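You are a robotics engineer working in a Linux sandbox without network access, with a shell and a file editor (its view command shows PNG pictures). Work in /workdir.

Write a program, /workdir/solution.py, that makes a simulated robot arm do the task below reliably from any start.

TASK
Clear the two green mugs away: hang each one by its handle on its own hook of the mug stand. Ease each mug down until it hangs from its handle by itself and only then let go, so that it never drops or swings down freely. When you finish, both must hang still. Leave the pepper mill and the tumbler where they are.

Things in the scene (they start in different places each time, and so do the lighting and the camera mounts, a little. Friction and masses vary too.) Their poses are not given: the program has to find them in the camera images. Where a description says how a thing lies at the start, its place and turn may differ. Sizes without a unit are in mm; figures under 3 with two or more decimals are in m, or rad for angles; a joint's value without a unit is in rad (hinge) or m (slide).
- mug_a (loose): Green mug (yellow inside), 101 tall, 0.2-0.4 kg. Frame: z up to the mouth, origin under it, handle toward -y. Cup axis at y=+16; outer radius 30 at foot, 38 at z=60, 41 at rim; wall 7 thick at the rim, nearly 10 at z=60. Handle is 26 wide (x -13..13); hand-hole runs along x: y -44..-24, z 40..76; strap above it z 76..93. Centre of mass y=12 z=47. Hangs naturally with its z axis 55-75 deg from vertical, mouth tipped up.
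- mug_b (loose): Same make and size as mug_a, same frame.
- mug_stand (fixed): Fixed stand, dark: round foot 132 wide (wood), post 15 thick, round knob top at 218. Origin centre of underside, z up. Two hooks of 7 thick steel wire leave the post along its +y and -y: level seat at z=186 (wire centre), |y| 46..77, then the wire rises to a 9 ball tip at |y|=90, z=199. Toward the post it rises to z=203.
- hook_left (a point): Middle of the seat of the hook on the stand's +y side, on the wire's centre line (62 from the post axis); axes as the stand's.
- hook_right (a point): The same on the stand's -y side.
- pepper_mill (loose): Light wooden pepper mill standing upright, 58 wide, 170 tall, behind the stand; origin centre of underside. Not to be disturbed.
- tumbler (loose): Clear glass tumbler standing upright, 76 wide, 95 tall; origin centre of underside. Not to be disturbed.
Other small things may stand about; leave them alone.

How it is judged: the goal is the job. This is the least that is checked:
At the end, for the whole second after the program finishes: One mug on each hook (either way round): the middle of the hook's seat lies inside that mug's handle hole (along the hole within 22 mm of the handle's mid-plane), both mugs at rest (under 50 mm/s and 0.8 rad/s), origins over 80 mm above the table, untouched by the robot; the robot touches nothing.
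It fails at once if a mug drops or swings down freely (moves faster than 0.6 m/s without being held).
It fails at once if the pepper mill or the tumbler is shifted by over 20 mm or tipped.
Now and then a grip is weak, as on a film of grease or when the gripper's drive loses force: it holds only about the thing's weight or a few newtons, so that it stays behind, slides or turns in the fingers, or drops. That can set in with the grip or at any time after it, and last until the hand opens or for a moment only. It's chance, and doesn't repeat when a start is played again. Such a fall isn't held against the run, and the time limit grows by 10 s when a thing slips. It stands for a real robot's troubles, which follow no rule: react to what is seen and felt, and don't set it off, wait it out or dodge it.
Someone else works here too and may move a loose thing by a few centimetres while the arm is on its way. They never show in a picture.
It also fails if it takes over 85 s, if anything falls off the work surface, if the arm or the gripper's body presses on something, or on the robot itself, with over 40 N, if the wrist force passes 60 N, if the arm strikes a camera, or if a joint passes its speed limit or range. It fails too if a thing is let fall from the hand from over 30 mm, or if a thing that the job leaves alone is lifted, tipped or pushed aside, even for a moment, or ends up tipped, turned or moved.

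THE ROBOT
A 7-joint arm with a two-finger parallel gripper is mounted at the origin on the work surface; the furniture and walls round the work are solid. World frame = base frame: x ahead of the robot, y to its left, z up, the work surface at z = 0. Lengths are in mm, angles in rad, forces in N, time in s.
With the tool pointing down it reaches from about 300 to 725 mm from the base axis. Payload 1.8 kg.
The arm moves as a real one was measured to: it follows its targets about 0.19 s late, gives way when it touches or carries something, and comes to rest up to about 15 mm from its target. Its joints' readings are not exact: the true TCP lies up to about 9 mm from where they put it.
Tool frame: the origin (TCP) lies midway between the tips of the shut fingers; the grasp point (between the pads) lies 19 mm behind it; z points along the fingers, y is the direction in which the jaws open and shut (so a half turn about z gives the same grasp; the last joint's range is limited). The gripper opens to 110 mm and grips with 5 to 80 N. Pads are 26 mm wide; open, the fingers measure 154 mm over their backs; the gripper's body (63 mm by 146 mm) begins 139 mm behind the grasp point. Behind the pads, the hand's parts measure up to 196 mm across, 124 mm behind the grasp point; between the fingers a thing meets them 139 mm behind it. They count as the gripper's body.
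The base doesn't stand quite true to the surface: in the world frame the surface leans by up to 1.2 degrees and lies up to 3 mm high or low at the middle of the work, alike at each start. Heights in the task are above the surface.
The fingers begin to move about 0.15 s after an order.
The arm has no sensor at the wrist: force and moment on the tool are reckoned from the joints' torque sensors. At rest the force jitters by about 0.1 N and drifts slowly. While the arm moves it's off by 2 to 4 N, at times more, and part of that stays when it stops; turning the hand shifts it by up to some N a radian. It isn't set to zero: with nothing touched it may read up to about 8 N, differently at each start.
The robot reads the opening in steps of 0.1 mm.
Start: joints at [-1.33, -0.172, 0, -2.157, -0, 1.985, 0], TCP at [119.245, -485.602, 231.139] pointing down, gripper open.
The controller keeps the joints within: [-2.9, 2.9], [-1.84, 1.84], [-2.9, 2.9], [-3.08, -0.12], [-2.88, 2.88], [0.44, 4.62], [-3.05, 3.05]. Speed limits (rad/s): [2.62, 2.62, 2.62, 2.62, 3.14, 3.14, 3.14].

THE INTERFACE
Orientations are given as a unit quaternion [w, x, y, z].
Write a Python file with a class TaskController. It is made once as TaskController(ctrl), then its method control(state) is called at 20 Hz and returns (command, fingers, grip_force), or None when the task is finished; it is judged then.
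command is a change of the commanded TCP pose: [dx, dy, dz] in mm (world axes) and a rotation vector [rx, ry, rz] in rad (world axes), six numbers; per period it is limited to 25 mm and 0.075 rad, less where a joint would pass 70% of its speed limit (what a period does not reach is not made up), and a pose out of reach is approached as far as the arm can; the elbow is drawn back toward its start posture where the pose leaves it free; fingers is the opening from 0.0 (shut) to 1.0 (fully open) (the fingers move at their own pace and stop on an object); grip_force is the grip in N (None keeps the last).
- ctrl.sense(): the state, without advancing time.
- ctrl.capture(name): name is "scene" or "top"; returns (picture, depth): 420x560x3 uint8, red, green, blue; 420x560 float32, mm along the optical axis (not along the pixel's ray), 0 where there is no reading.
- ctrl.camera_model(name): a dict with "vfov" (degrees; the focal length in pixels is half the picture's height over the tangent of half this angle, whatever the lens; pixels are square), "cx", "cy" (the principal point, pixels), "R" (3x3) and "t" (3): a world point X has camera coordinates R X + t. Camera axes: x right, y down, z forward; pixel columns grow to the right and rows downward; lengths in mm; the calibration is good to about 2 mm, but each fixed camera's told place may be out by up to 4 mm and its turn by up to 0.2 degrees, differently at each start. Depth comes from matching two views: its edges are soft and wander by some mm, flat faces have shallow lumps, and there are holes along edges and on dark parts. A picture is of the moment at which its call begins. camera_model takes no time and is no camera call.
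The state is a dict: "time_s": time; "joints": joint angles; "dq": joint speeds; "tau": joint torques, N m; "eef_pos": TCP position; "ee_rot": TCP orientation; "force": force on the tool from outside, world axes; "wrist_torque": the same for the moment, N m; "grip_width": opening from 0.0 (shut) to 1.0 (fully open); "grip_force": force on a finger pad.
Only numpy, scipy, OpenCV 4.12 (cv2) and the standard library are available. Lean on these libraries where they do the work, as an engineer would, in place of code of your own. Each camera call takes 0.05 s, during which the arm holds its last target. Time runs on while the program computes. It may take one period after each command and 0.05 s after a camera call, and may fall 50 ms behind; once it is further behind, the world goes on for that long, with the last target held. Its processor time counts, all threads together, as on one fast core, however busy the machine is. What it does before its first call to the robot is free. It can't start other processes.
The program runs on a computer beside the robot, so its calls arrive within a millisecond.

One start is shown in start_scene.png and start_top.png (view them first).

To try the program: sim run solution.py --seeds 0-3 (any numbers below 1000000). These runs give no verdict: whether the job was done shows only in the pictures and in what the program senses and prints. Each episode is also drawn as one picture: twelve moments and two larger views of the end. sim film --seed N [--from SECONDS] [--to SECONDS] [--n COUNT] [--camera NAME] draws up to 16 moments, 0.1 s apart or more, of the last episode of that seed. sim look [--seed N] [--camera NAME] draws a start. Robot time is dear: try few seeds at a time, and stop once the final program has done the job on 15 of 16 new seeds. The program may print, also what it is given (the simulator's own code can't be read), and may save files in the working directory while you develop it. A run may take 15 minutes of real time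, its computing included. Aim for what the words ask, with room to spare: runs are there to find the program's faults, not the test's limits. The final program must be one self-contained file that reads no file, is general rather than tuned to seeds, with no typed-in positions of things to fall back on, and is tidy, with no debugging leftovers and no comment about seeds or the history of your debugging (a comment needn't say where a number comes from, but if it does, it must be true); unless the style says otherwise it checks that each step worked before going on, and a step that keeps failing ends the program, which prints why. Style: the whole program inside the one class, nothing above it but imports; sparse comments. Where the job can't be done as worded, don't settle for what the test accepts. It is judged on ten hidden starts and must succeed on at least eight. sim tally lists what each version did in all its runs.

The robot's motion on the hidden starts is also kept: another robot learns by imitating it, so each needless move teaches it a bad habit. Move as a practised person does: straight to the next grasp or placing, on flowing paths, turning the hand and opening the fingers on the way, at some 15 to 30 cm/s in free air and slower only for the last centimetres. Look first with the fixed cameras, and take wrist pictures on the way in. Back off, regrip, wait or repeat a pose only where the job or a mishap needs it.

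View /workdir/start_scene.png

View /workdir/start_top.png

```bash
cd /workdir; ls -la; sim --help; sim run --help; sim film --help; sim look --help; nproc; python3 -V
```

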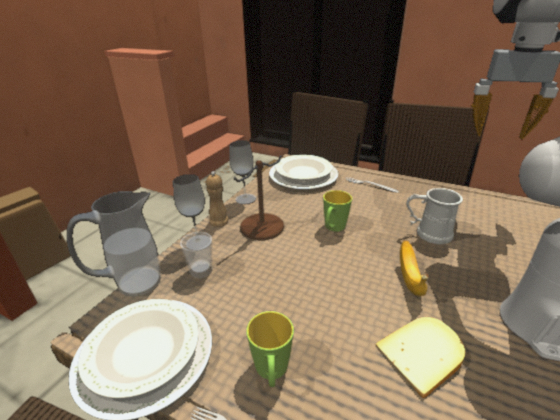

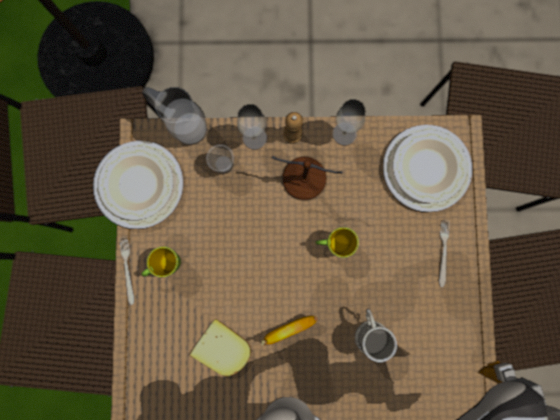

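```text
total 728
drwxr-xr-x  3 agent agent   4096 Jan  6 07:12 .
drwxr-xr-x 23 root  root    4096 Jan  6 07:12 ..
drwxr-xr-x  2 agent agent   4096 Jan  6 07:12 pics
-rw-r--r--  1 agent agent 381558 Jan  1  1970 start_scene.png
-rw-r--r--  1 agent agent 344818 Jan  1  1970 start_top.png
usage: sim [-h] {run,look,film,tally} ...

positional arguments:
  {run,look,film,tally}

options:
  -h, --help            show this help message and exit
usage: sim run [-h] [--seeds SEEDS] [--film] program

positional arguments:
  program

options:
  -h, --help     show this help message and exit
  --seeds SEEDS
  --film
usage: sim film [-h] [--seed SEED] [--from START] [--to STOP] [--n N]
                [--camera CAMERA]

options:
  -h, --help       show this help message and exit
  --seed SEED
  --from START
  --to STOP
  --n N
  --camera CAMERA
usage: sim look [-h] [--seed SEED] [--camera CAMERA]

options:
  -h, --help       show this help message and exit
  --seed SEED
  --camera CAMERA
4
Python 3.13.15
```

```bash
cd /workdir; mkdir -p data dev; cat > dev/grab.py <<'E'
import numpy as np, pickle, os, time
class TaskController:
    def __init__(s, ctrl):
        s.c=ctrl; s.n=0
    def control(s, st):
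        d={'st':st}
        for n in ('scene','top'):
            d[n]=[s.c.capture(n) for _ in range(3)]
            d[n+'_m']=s.c.camera_model(n)
        k=len([f for f in os.listdir('/workdir/data') if f.startswith('g')])
        fn='/workdir/data/g%d_%d.pkl'%(int(time.time()*1000)%100000000,k)
        pickle.dump(d,open(fn,'wb'))
        print(fn, st, d['scene_m'], d['top_m'])
        return None
E
time sim run dev/grab.py --seeds 0-7; ls data pics; python3 -c "import matplotlib, PIL"; pip list 2>/dev/null
```

```text
seed 0: ran (1.6 s)
  peaks (forces smoothed over 0.04 s; joint_speed as a share of its limit): {'wrist_N': 0.06, 'joint_speed': 0.0}
  printed:
    /workdir/data/g19566459_2.pkl {'time_s': 0.0, 'joints': array([-1.33000871e+00, -1.72586631e-01,  2.15857993e-04, -2.15582255e+00,
           -4.68122042e-08,  1.98526311e+00,  1.91944212e-05]), 'dq': array([-0.00257491, -0.00033908, -0.0021343 ,  0.00025001,  0.00116962,
            0.00330505,  0.0006349 ]), 'tau': array([ -1.28668482, -28.36115977,  -1.40321813,  27.57959141,
             0.43913035,   3.52828098,   0.12707903]), 'eef_pos': array([ 119.47253025, -486.11681907,  232.0097101 ]), 'ee_rot': array([ 6.39960584e-04,  7.86973395e-01, -6.16986100e-01,  7.86233593e-04]), 'force': array([ 2.10255577,  2.43826406, -3.98184525]), 'wrist_torque': array([ 0.40862201, -0.15377324,  0.12036915]), 'grip_force': 0.0, 'grip_width': 0.9995294117647058} {'vfov': 62.0116225153153, 'cx': 275.9945016988027, 'cy': 207.90867009646675, 'R': array([[-0.90237536, -0.43055697, -0.01842312],
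           [-0.21445176,  0.48571456, -0.84740298],
           [ 0.37380364, -0.76072469, -0.53063055]]), 't': array([520.3123127 , 231.95151957, 753.75706954])} {'vfov': 45.58780249920132, 'cx': 288.02652920922475, 'cy': 206.38968654787146, 'R': array([[ 0.0040179 , -0.99991211, -0.01263453],
           [-0.99417203, -0.00263305, -0.10777308],
           [ 0.10773034,  0.01299392, -0.99409523]]), 't': array([  22.23625686,  618.51886098, 1374.69655371])}
seed 1: ran (1.6 s)
  peaks (forces smoothed over 0.04 s; joint_speed as a share of its limit): {'wrist_N': 0.06, 'joint_speed': 0.0}
  printed:
    /workdir/data/g19566150_0.pkl {'time_s': 0.0, 'joints': array([-1.32999631e+00, -1.72575264e-01,  1.98560859e-04, -2.15583490e+00,
            3.45689283e-06,  1.98529592e+00, -5.32108370e-06]), 'dq': array([-0.00220326,  0.00060478,  0.00271462,  0.00244868,  0.00148865,
            0.00137589,  0.00136304]), 'tau': array([ 5.96586906e-01, -2.72550750e+01,  4.97303863e-01,  2.48703485e+01,
            8.43738776e-01,  2.34747480e+00,  9.80860648e-03]), 'eef_pos': array([ 119.4727268 , -486.12192743,  232.0010838 ]), 'ee_rot': array([ 6.40345477e-04,  7.86979089e-01, -6.16978830e-01,  7.91709736e-04]), 'force': array([-0.07972894, -3.46727708, -1.05760677]), 'wrist_torque': array([-0.00259544, -0.00890817,  0.00806421]), 'grip_force': 0.0, 'grip_width': 0.9995294117647058} {'vfov': 62.0116225153153, 'cx': 275.9945016988027, 'cy': 207.90867009646675, 'R': array([[-0.88035231, -0.47431887, -0.00119182],
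           [-0.25417162,  0.47386985, -0.84311574],
           [ 0.40047047, -0.74193596, -0.53773081]]), 't': array([556.53947646, 246.34249459, 748.3845049 ])} {'vfov': 45.58780249920132, 'cx': 288.02652920922475, 'cy': 206.38968654787146, 'R': array([[-0.01932385, -0.99977857, -0.00833116],
           [-0.99635865,  0.01994851, -0.08289452],
           [ 0.08304236,  0.00669899, -0.9965235 ]]), 't': array([  15.57865408,  585.92094142, 1386.55362402])}
seed 2: ran (1.6 s)
  peaks (forces smoothed over 0.04 s; joint_speed as a share of its limit): {'wrist_N': 0.06, 'joint_speed': 0.0}
  printed:
    /workdir/data/g19569370_3.pkl {'time_s': 0.0, 'joints': array([-1.32997961e+00, -1.72574839e-01,  2.06537989e-04, -2.15582371e+00,
           -1.00373119e-05,  1.98530587e+00,  2.94479706e-06]), 'dq': array([ 1.55092712e-03,  1.61882050e-03,  1.49364051e-03, -1.60283878e-03,
            1.17490653e-03,  7.90862086e-05,  5.77411853e-04]), 'tau': array([ 2.50501399e-01, -2.81621325e+01,  1.82526498e-01,  2.66734057e+01,
            5.35927939e-01,  2.89490453e+00,  2.32876750e-02]), 'eef_pos': array([ 119.48277081, -486.12789566,  232.00705305]), 'ee_rot': array([ 6.52124111e-04,  7.86985778e-01, -6.16970281e-01,  7.95636922e-04]), 'force': array([-0.1715327 , -0.38165638, -3.72124404]), 'wrist_torque': array([ 0.05822585, -0.28739704,  0.02499224]), 'grip_force': 0.0, 'grip_width': 0.9995294117647058} {'vfov': 62.0116225153153, 'cx': 275.9945016988027, 'cy': 207.90867009646675, 'R': array([[-0.88640075, -0.46288509,  0.00557615],
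           [-0.25411253,  0.47647308, -0.84166515],
           [ 0.38693737, -0.74746959, -0.539971  ]]), 't': array([519.62807107, 253.1248383 , 752.90839109])} {'vfov': 45.58780249920132, 'cx': 288.02652920922475, 'cy': 206.38968654787146, 'R': array([[-0.0291089 , -0.99937602, -0.02000596],
           [-0.99422767,  0.03101504, -0.10271034],
           [ 0.10326673,  0.0169007 , -0.9945101 ]]), 't': array([  30.00703105,  601.17927116, 1402.48561288])}
seed 3: ran (1.6 s)
  peaks (forces smoothed over 0.04 s; joint_speed as a share of its limit): {'wrist_N': 0.06, 'joint_speed': 0.0}
  printed:
    /workdir/data/g19566294_1.pkl {'time_s': 0.0, 'joints': array([-1.32999164e+00, -1.72577071e-01,  1.94149911e-04, -2.15582512e+00,
            2.01500623e-05,  1.98528938e+00,  6.85582696e-06]), 'dq': array([ 2.24286090e-04,  2.12042073e-03, -5.31002802e-04, -1.01109172e-03,
           -5.64121659e-05, -2.09967266e-03,  2.45977433e-04]), 'tau': array([ -0.72385774, -25.36233174,  -0.8609907 ,  24.24336278,
             0.61766676,   2.47610408,   0.0673072 ]), 'eef_pos': array([ 119.47804614, -486.12276017,  232.00604013]), 'ee_rot': array([ 6.35585985e-04,  7.86973360e-01, -6.16986134e-01,  7.98650858e-04]), 'force': array([1.49832145, 0.75231998, 1.62113933]), 'wrist_torque': array([-0.0189128 , -0.10347275,  0.05772308]), 'grip_force': 0.0, 'grip_width': 0.9995294117647058} {'vfov': 62.0116225153153, 'cx': 275.9945016988027, 'cy': 207.90867009646675, 'R': array([[-0.8803976 , -0.47373489,  0.02180179],
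           [-0.27058562,  0.46404374, -0.84347308],
           [ 0.38946564, -0.74849093, -0.53672884]]), 't': array([528.7008819 , 267.34524406, 758.13409826])} {'vfov': 45.58780249920132, 'cx': 288.02652920922475, 'cy': 206.38968654787146, 'R': array([[-0.01266996, -0.99972919, -0.01951979],
           [-0.99580516,  0.01438455, -0.09036134],
           [ 0.09061765,  0.01829303, -0.99571773]]), 't': array([  21.45522559,  598.63232786, 1403.79748464])}
seed 4: ran (1.6 s)
  peaks (forces smoothed over 0.04 s; joint_speed as a share of its limit): {'wrist_N': 0.06, 'joint_speed': 0.0}
  printed:
    /workdir/data/g19572533_5.pkl {'time_s': 0.0, 'joints': array([-1.32999338e+00, -1.72574742e-01,  2.03035583e-04, -2.15581517e+00,
            6.04416052e-06,  1.98528854e+00, -2.00594610e-05]), 'dq': array([-0.00076821, -0.00041512, -0.00119624,  0.00084941,  0.00091834,
           -0.00106238,  0.00023939]), 'tau': array([  2.28140143, -26.72260632,   2.12025565,  25.42793731,
             1.7929903 ,   2.67768024,   0.22312174]), 'eef_pos': array([ 119.47830949, -486.12651757,  232.00950888]), 'ee_rot': array([ 6.43365407e-04,  7.86985572e-01, -6.16970551e-01,  7.96853002e-04]), 'force': array([-4.58900509, -1.07366876, -0.99157233]), 'wrist_torque': array([-0.19468303,  0.65226468,  0.23563854]), 'grip_force': 0.0, 'grip_width': 0.9995294117647058} {'vfov': 62.0116225153153, 'cx': 275.9945016988027, 'cy': 207.90867009646675, 'R': array([[-0.88715446, -0.46138347,  0.00906976],
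           [-0.2588692 ,  0.48129462, -0.83746177],
           [ 0.3820258 , -0.74530583, -0.54642064]]), 't': array([540.82567308, 253.38663713, 774.92823155])} {'vfov': 45.58780249920132, 'cx': 288.02652920922475, 'cy': 206.38968654787146, 'R': array([[-0.03149612, -0.99946238, -0.00910762],
           [-0.99347343,  0.03230424, -0.1093937 ],
           [ 0.10962911,  0.0056027 , -0.99395677]]), 't': array([  20.96617742,  624.04725378, 1367.67110227])}
seed 5: ran (1.6 s)
  peaks (forces smoothed over 0.04 s; joint_speed as a share of its limit): {'wrist_N': 0.06, 'joint_speed': 0.0}
  printed:
    /workdir/data/g19572526_4.pkl {'time_s': 0.0, 'joints': array([-1.32999071e+00, -1.72587893e-01,  1.99810526e-04, -2.15584403e+00,
            8.40031446e-06,  1.98527295e+00, -2.38160637e-05]), 'dq': array([-0.00127997, -0.00153939,  0.00074341,  0.00021039,  0.00106386,
           -0.00375873, -0.00123416]), 'tau': array([  0.86898478, -26.15403406,   0.69404645,  24.01509858,
             1.00461966,   1.55795399,  -0.34115969]), 'eef_pos': array([ 119.47485258, -486.1104742 ,  232.00104264]), 'ee_rot': array([ 6.32647634e-04,  7.86986296e-01, -6.16969653e-01,  7.85374053e-04]), 'force': array([-0.10881475, -2.62528224, -0.75441404]), 'wrist_torque': array([-0.91302061,  0.13987242, -0.34559788]), 'grip_force': 0.0, 'grip_width': 0.9995294117647058} {'vfov': 62.0116225153153, 'cx': 275.9945016988027, 'cy': 207.90867009646675, 'R': array([[-0.87987233, -0.47512378, -0.00905892],
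           [-0.23363488,  0.44910654, -0.86239089],
           [ 0.41381085, -0.75667741, -0.50616191]]), 't': array([557.61241092, 262.30352345, 745.35487855])} {'vfov': 45.58780249920132, 'cx': 288.02652920922475, 'cy': 206.38968654787146, 'R': array([[-0.01849701, -0.99974604, -0.01287324],
           [-0.99319318,  0.01985367, -0.11477431],
           [ 0.11500074,  0.01066263, -0.99330818]]), 't': array([  20.23973485,  609.20626438, 1396.73544637])}
seed 6: ran (1.6 s)
  peaks (forces smoothed over 0.04 s; joint_speed as a share of its limit): {'wrist_N': 0.06, 'joint_speed': 0.0}
  printed:
    /workdir/data/g19572588_6.pkl {'time_s': 0.0, 'joints': array([-1.33000982e+00, -1.72589930e-01,  1.99362536e-04, -2.15583044e+00,
           -1.41592231e-05,  1.98530373e+00, -2.35625208e-06]), 'dq': array([ 0.00013416, -0.00061408, -0.00084048,  0.0010374 ,  0.00046087,
           -0.00121766,  0.00048007]), 'tau': array([  0.55934741, -26.18590897,   0.4225232 ,  26.15376267,
             0.52704098,   3.596647  ,  -0.55438568]), 'eef_pos': array([ 119.46313464, -486.13056781,  232.01123029]), 'ee_rot': array([ 6.55061418e-04,  7.86976420e-01, -6.16982211e-01,  7.97285250e-04]), 'force': array([-0.6109484 ,  3.75342929,  0.28530935]), 'wrist_torque': array([ 0.58555416,  0.13812292, -0.55185003]), 'grip_force': 0.0, 'grip_width': 0.9995294117647058} {'vfov': 62.0116225153153, 'cx': 275.9945016988027, 'cy': 207.90867009646675, 'R': array([[-0.89552124, -0.44472463, -0.01617751],
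           [-0.22428249,  0.48242842, -0.84673501],
           [ 0.3843684 , -0.75464086, -0.53176885]]), 't': array([554.62320196, 249.48017012, 774.24462319])} {'vfov': 45.58780249920132, 'cx': 288.02652920922475, 'cy': 206.38968654787146, 'R': array([[ 0.02289461, -0.9995755 , -0.01801831],
           [-0.9946907 , -0.02096659, -0.10075122],
           [ 0.10033067,  0.02022931, -0.99474848]]), 't': array([ -10.08989225,  597.27350861, 1404.04211645])}
seed 7: ran (1.6 s)
  peaks (forces smoothed over 0.04 s; joint_speed as a share of its limit): {'wrist_N': 0.06, 'joint_speed': 0.0}
  printed:
    /workdir/data/g19575153_7.pkl {'time_s': 0.0, 'joints': array([-1.33000528e+00, -1.72574319e-01,  1.96719825e-04, -2.15584880e+00,
            6.14414551e-06,  1.98527697e+00, -3.00820367e-06]), 'dq': array([ 8.16621478e-05,  9.36588417e-04,  2.05621980e-03, -1.20655237e-03,
            8.80139680e-04,  4.41024542e-04, -7.12354382e-04]), 'tau': array([ 1.44623896e-01, -2.62929786e+01,  2.70781952e-03,  2.41453450e+01,
            6.86074135e-01,  2.00273031e+00, -1.05811182e-01]), 'eef_pos': array([ 119.46524207, -486.11077235,  231.99234827]), 'ee_rot': array([ 6.28831558e-04,  7.86974728e-01, -6.16984420e-01,  7.79267142e-04]), 'force': array([ 0.88914941, -2.54071998,  0.09068379]), 'wrist_torque': array([-0.29839727, -0.1038117 , -0.10213148]), 'grip_force': 0.0, 'grip_width': 0.9995294117647058} {'vfov': 62.0116225153153, 'cx': 275.9945016988027, 'cy': 207.90867009646675, 'R': array([[-0.879214  , -0.47634434, -0.00887716],
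           [-0.23181203,  0.44399765, -0.86552254],
           [ 0.4162282 , -0.75892171, -0.5007913 ]]), 't': array([530.97354972, 268.91673479, 732.98383395])} {'vfov': 45.58780249920132, 'cx': 288.02652920922475, 'cy': 206.38968654787146, 'R': array([[-0.01640464, -0.99980159,  0.01129885],
           [-0.99596227,  0.01534203, -0.08845215],
           [ 0.08826125, -0.01270426, -0.99601634]]), 't': array([  -3.76383564,  594.95669153, 1379.59129047])}
8 run
data:
g19566150_0.pkl
g19566294_1.pkl
g19566459_2.pkl
g19569370_3.pkl
g19572526_4.pkl
g19572533_5.pkl
g19572588_6.pkl
g19575153_7.pkl

pics:

real	0m15.287s
user	0m0.018s
sys	0m0.009s
Traceback (most recent call last):
  File "<string>", line 1, in <module>
    import matplotlib, PIL
ModuleNotFoundError: No module named 'matplotlib'
```

```bash
cd /workdir/data; mv g19566459_2.pkl s0.pkl; mv g19566150_0.pkl s1.pkl; mv g19569370_3.pkl s2.pkl; mv g19566294_1.pkl s3.pkl; mv g19572533_5.pkl s4.pkl; mv g19572526_4.pkl s5.pkl; mv g19572588_6.pkl s6.pkl; mv g19575153_7.pkl s7.pkl; cd ..; cat > dev/v.py <<'E'
import pickle,cv2,numpy as np
D=[pickle.load(open(f'data/s{i}.pkl','rb')) for i in range(8)]
for n in ('scene','top'):
    im=[d[n][0][0][...,::-1] for d in D]
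    cv2.imwrite(f'pics/all_{n}.png',np.vstack([np.hstack(im[0:3]),np.hstack(im[3:6]),np.hstack(im[6:8]+[im[0]*0])]))
E
python3 dev/v.py
```

View /workdir/pics/all_scene.png

View /workdir/pics/all_top.png

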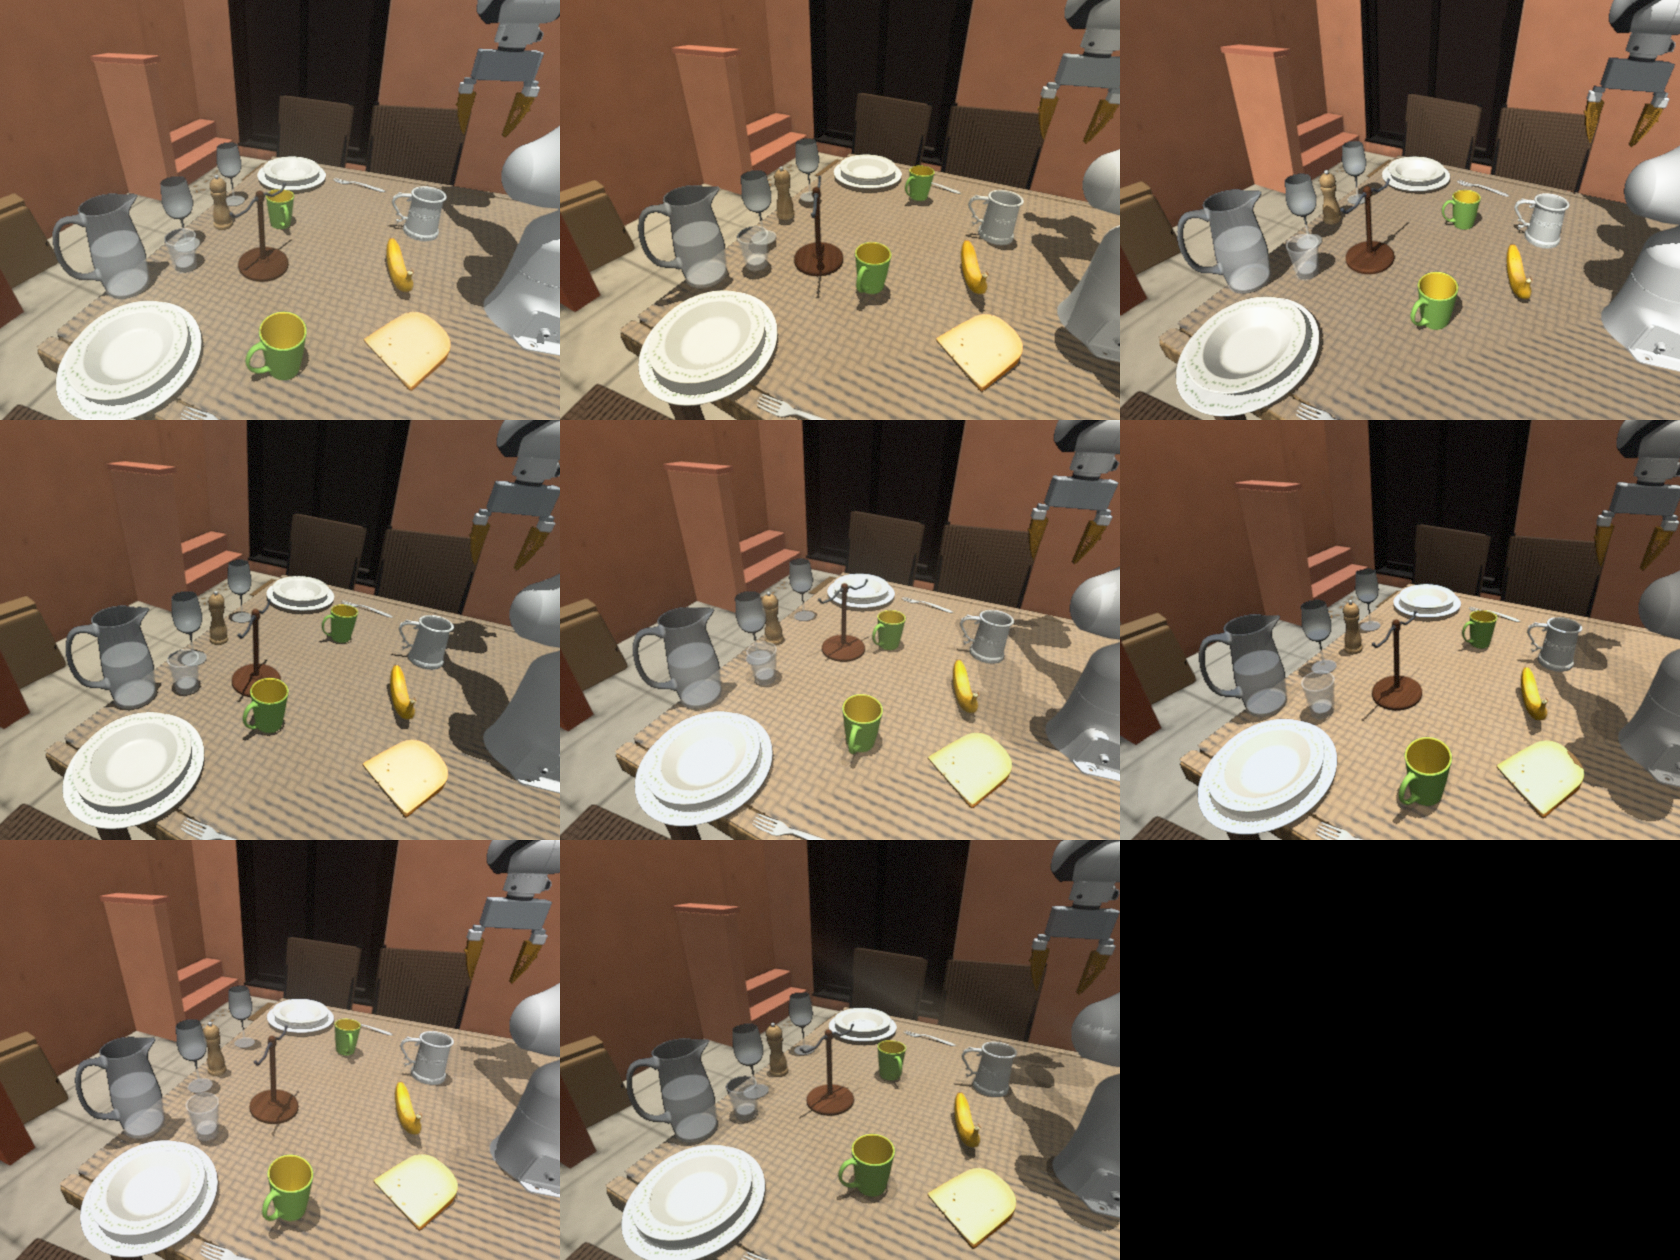

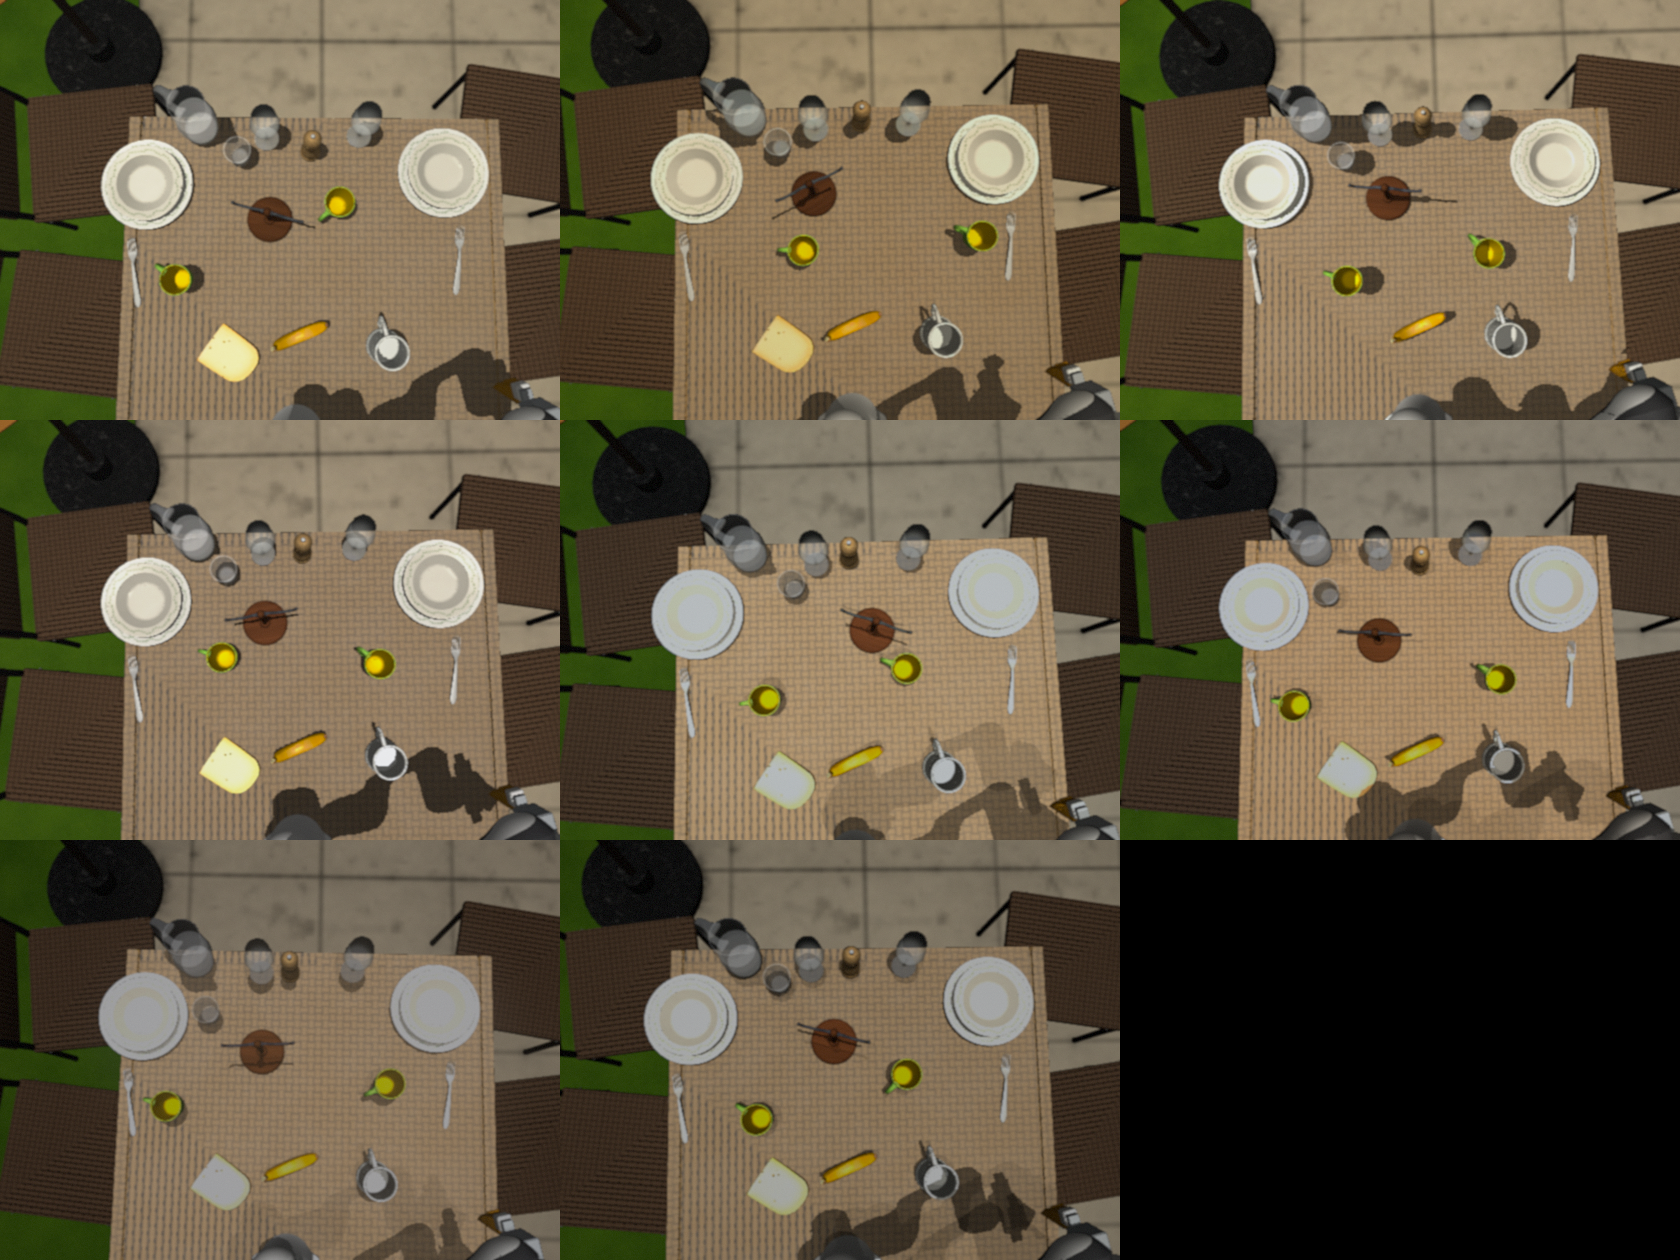

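```bash
cd /workdir; cat > dev/cm.py <<'E'
import pickle,cv2,numpy as np
def load(i): return pickle.load(open(f'/workdir/data/s{i}.pkl','rb'))
def cloud(dep,m):
    f=210/np.tan(np.radians(m['vfov']/2))
    v,u=np.mgrid[:420,:560]
    P=np.stack([(u-m['cx'])/f*dep,(v-m['cy'])/f*dep,dep],-1)
    return (P-m['t'])@m['R']
def proj(X,m):
    f=210/np.tan(np.radians(m['vfov']/2))
    P=X@m['R'].T+m['t']
    return np.stack([P[...,0]/P[...,2]*f+m['cx'],P[...,1]/P[...,2]*f+m['cy']],-1)
E
cat > dev/v.py <<'E'
from cm import *
rows=[]
for n,(x0,y0,x1,y1) in (('scene',(170,150,370,390)),('top',(150,110,380,310))):
  d=load(0); im,dep=d[n][0]; m=d[n+'_m']
  print(n,-m['R'].T@m['t'])
  X=cloud(dep,m)
  z=cv2.applyColorMap(np.clip((X[...,2]+20)/260*255,0,255).astype(np.uint8),cv2.COLORMAP_TURBO); z[dep==0]=0
  o=np.hstack([im[y0:y1,x0:x1,::-1],z[y0:y1,x0:x1]])
  cv2.imwrite(f'/workdir/pics/z_{n}.png',cv2.resize(o,None,fx=4,fy=4,interpolation=cv2.INTER_NEAREST))
  print(np.std(d[n][0][0].astype(float)-d[n][1][0]), np.median(np.abs(d[n][0][1]-d[n][1][1])[y0:y1,x0:x1]))
  for i in range(8):
    d=load(i); im,dep=d[n][0]; m=d[n+'_m'];X=cloud(dep,m)
    k=(dep>0)&(abs(X[...,2])<20)&(X[...,0]>200)&(X[...,0]<650)&(abs(X[...,1])<400)
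    P=X[k]
    for _ in range(4):
        A=np.c_[P[:,0]-500,P[:,1],np.ones(len(P))];c=np.linalg.lstsq(A,P[:,2],rcond=None)[0];r=P[:,2]-A@c;P=P[abs(r)<2.5*r.std()]
    print(i,c,r.std())
E
python3 dev/v.py
```

View /workdir/pics/z_scene.png

View /workdir/pics/z_top.png

```text
scene [237.50228325 684.76347754 606.10871578]
2.6632141761873016 2.049286
0 [-0.01307294  0.01750493 -0.65188074] 1.659516868279213
1 [-0.01042342  0.01585155 -4.83497676] 1.7689831473253135
2 [-0.00863846  0.01722995 -6.98156118] 1.7364046144809437
3 [-0.00900267  0.01092788  1.37364225] 1.722916620041248
4 [-0.0119693   0.01295008  1.07705384] 1.7571076728413393
5 [-0.01087997  0.01348483  2.7344272 ] 1.7692991058360856
6 [-0.00901777  0.01335554  5.67416106] 1.7684938992525618
7 [-0.00978103  0.01505516 -0.97168428] 1.7782480540405698
top [ 466.72828062    6.00019717 1433.51991859]
1.956715569104733 3.6119385
0 [-0.00834502  0.01444682 -1.66779229] 4.0723424100659535
1 [-0.01065957  0.01653855 -1.69099755] 3.957126887216847
2 [-7.42774819e-03  1.60317886e-02 -8.32321216e+00] 3.926812412809108
3 [-0.0101425   0.01209314 -4.90366921] 4.202519292902427
4 [-0.01431488  0.015696   -2.23448685] 4.001776980292723
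5 [ -0.01274644   0.01345639 -10.56446468] 4.136447459819018
6 [-0.00846634  0.01386371  1.90348017] 4.107292249946088
7 [-0.01033097  0.01510953  1.40832896] 3.9121452582223366
```

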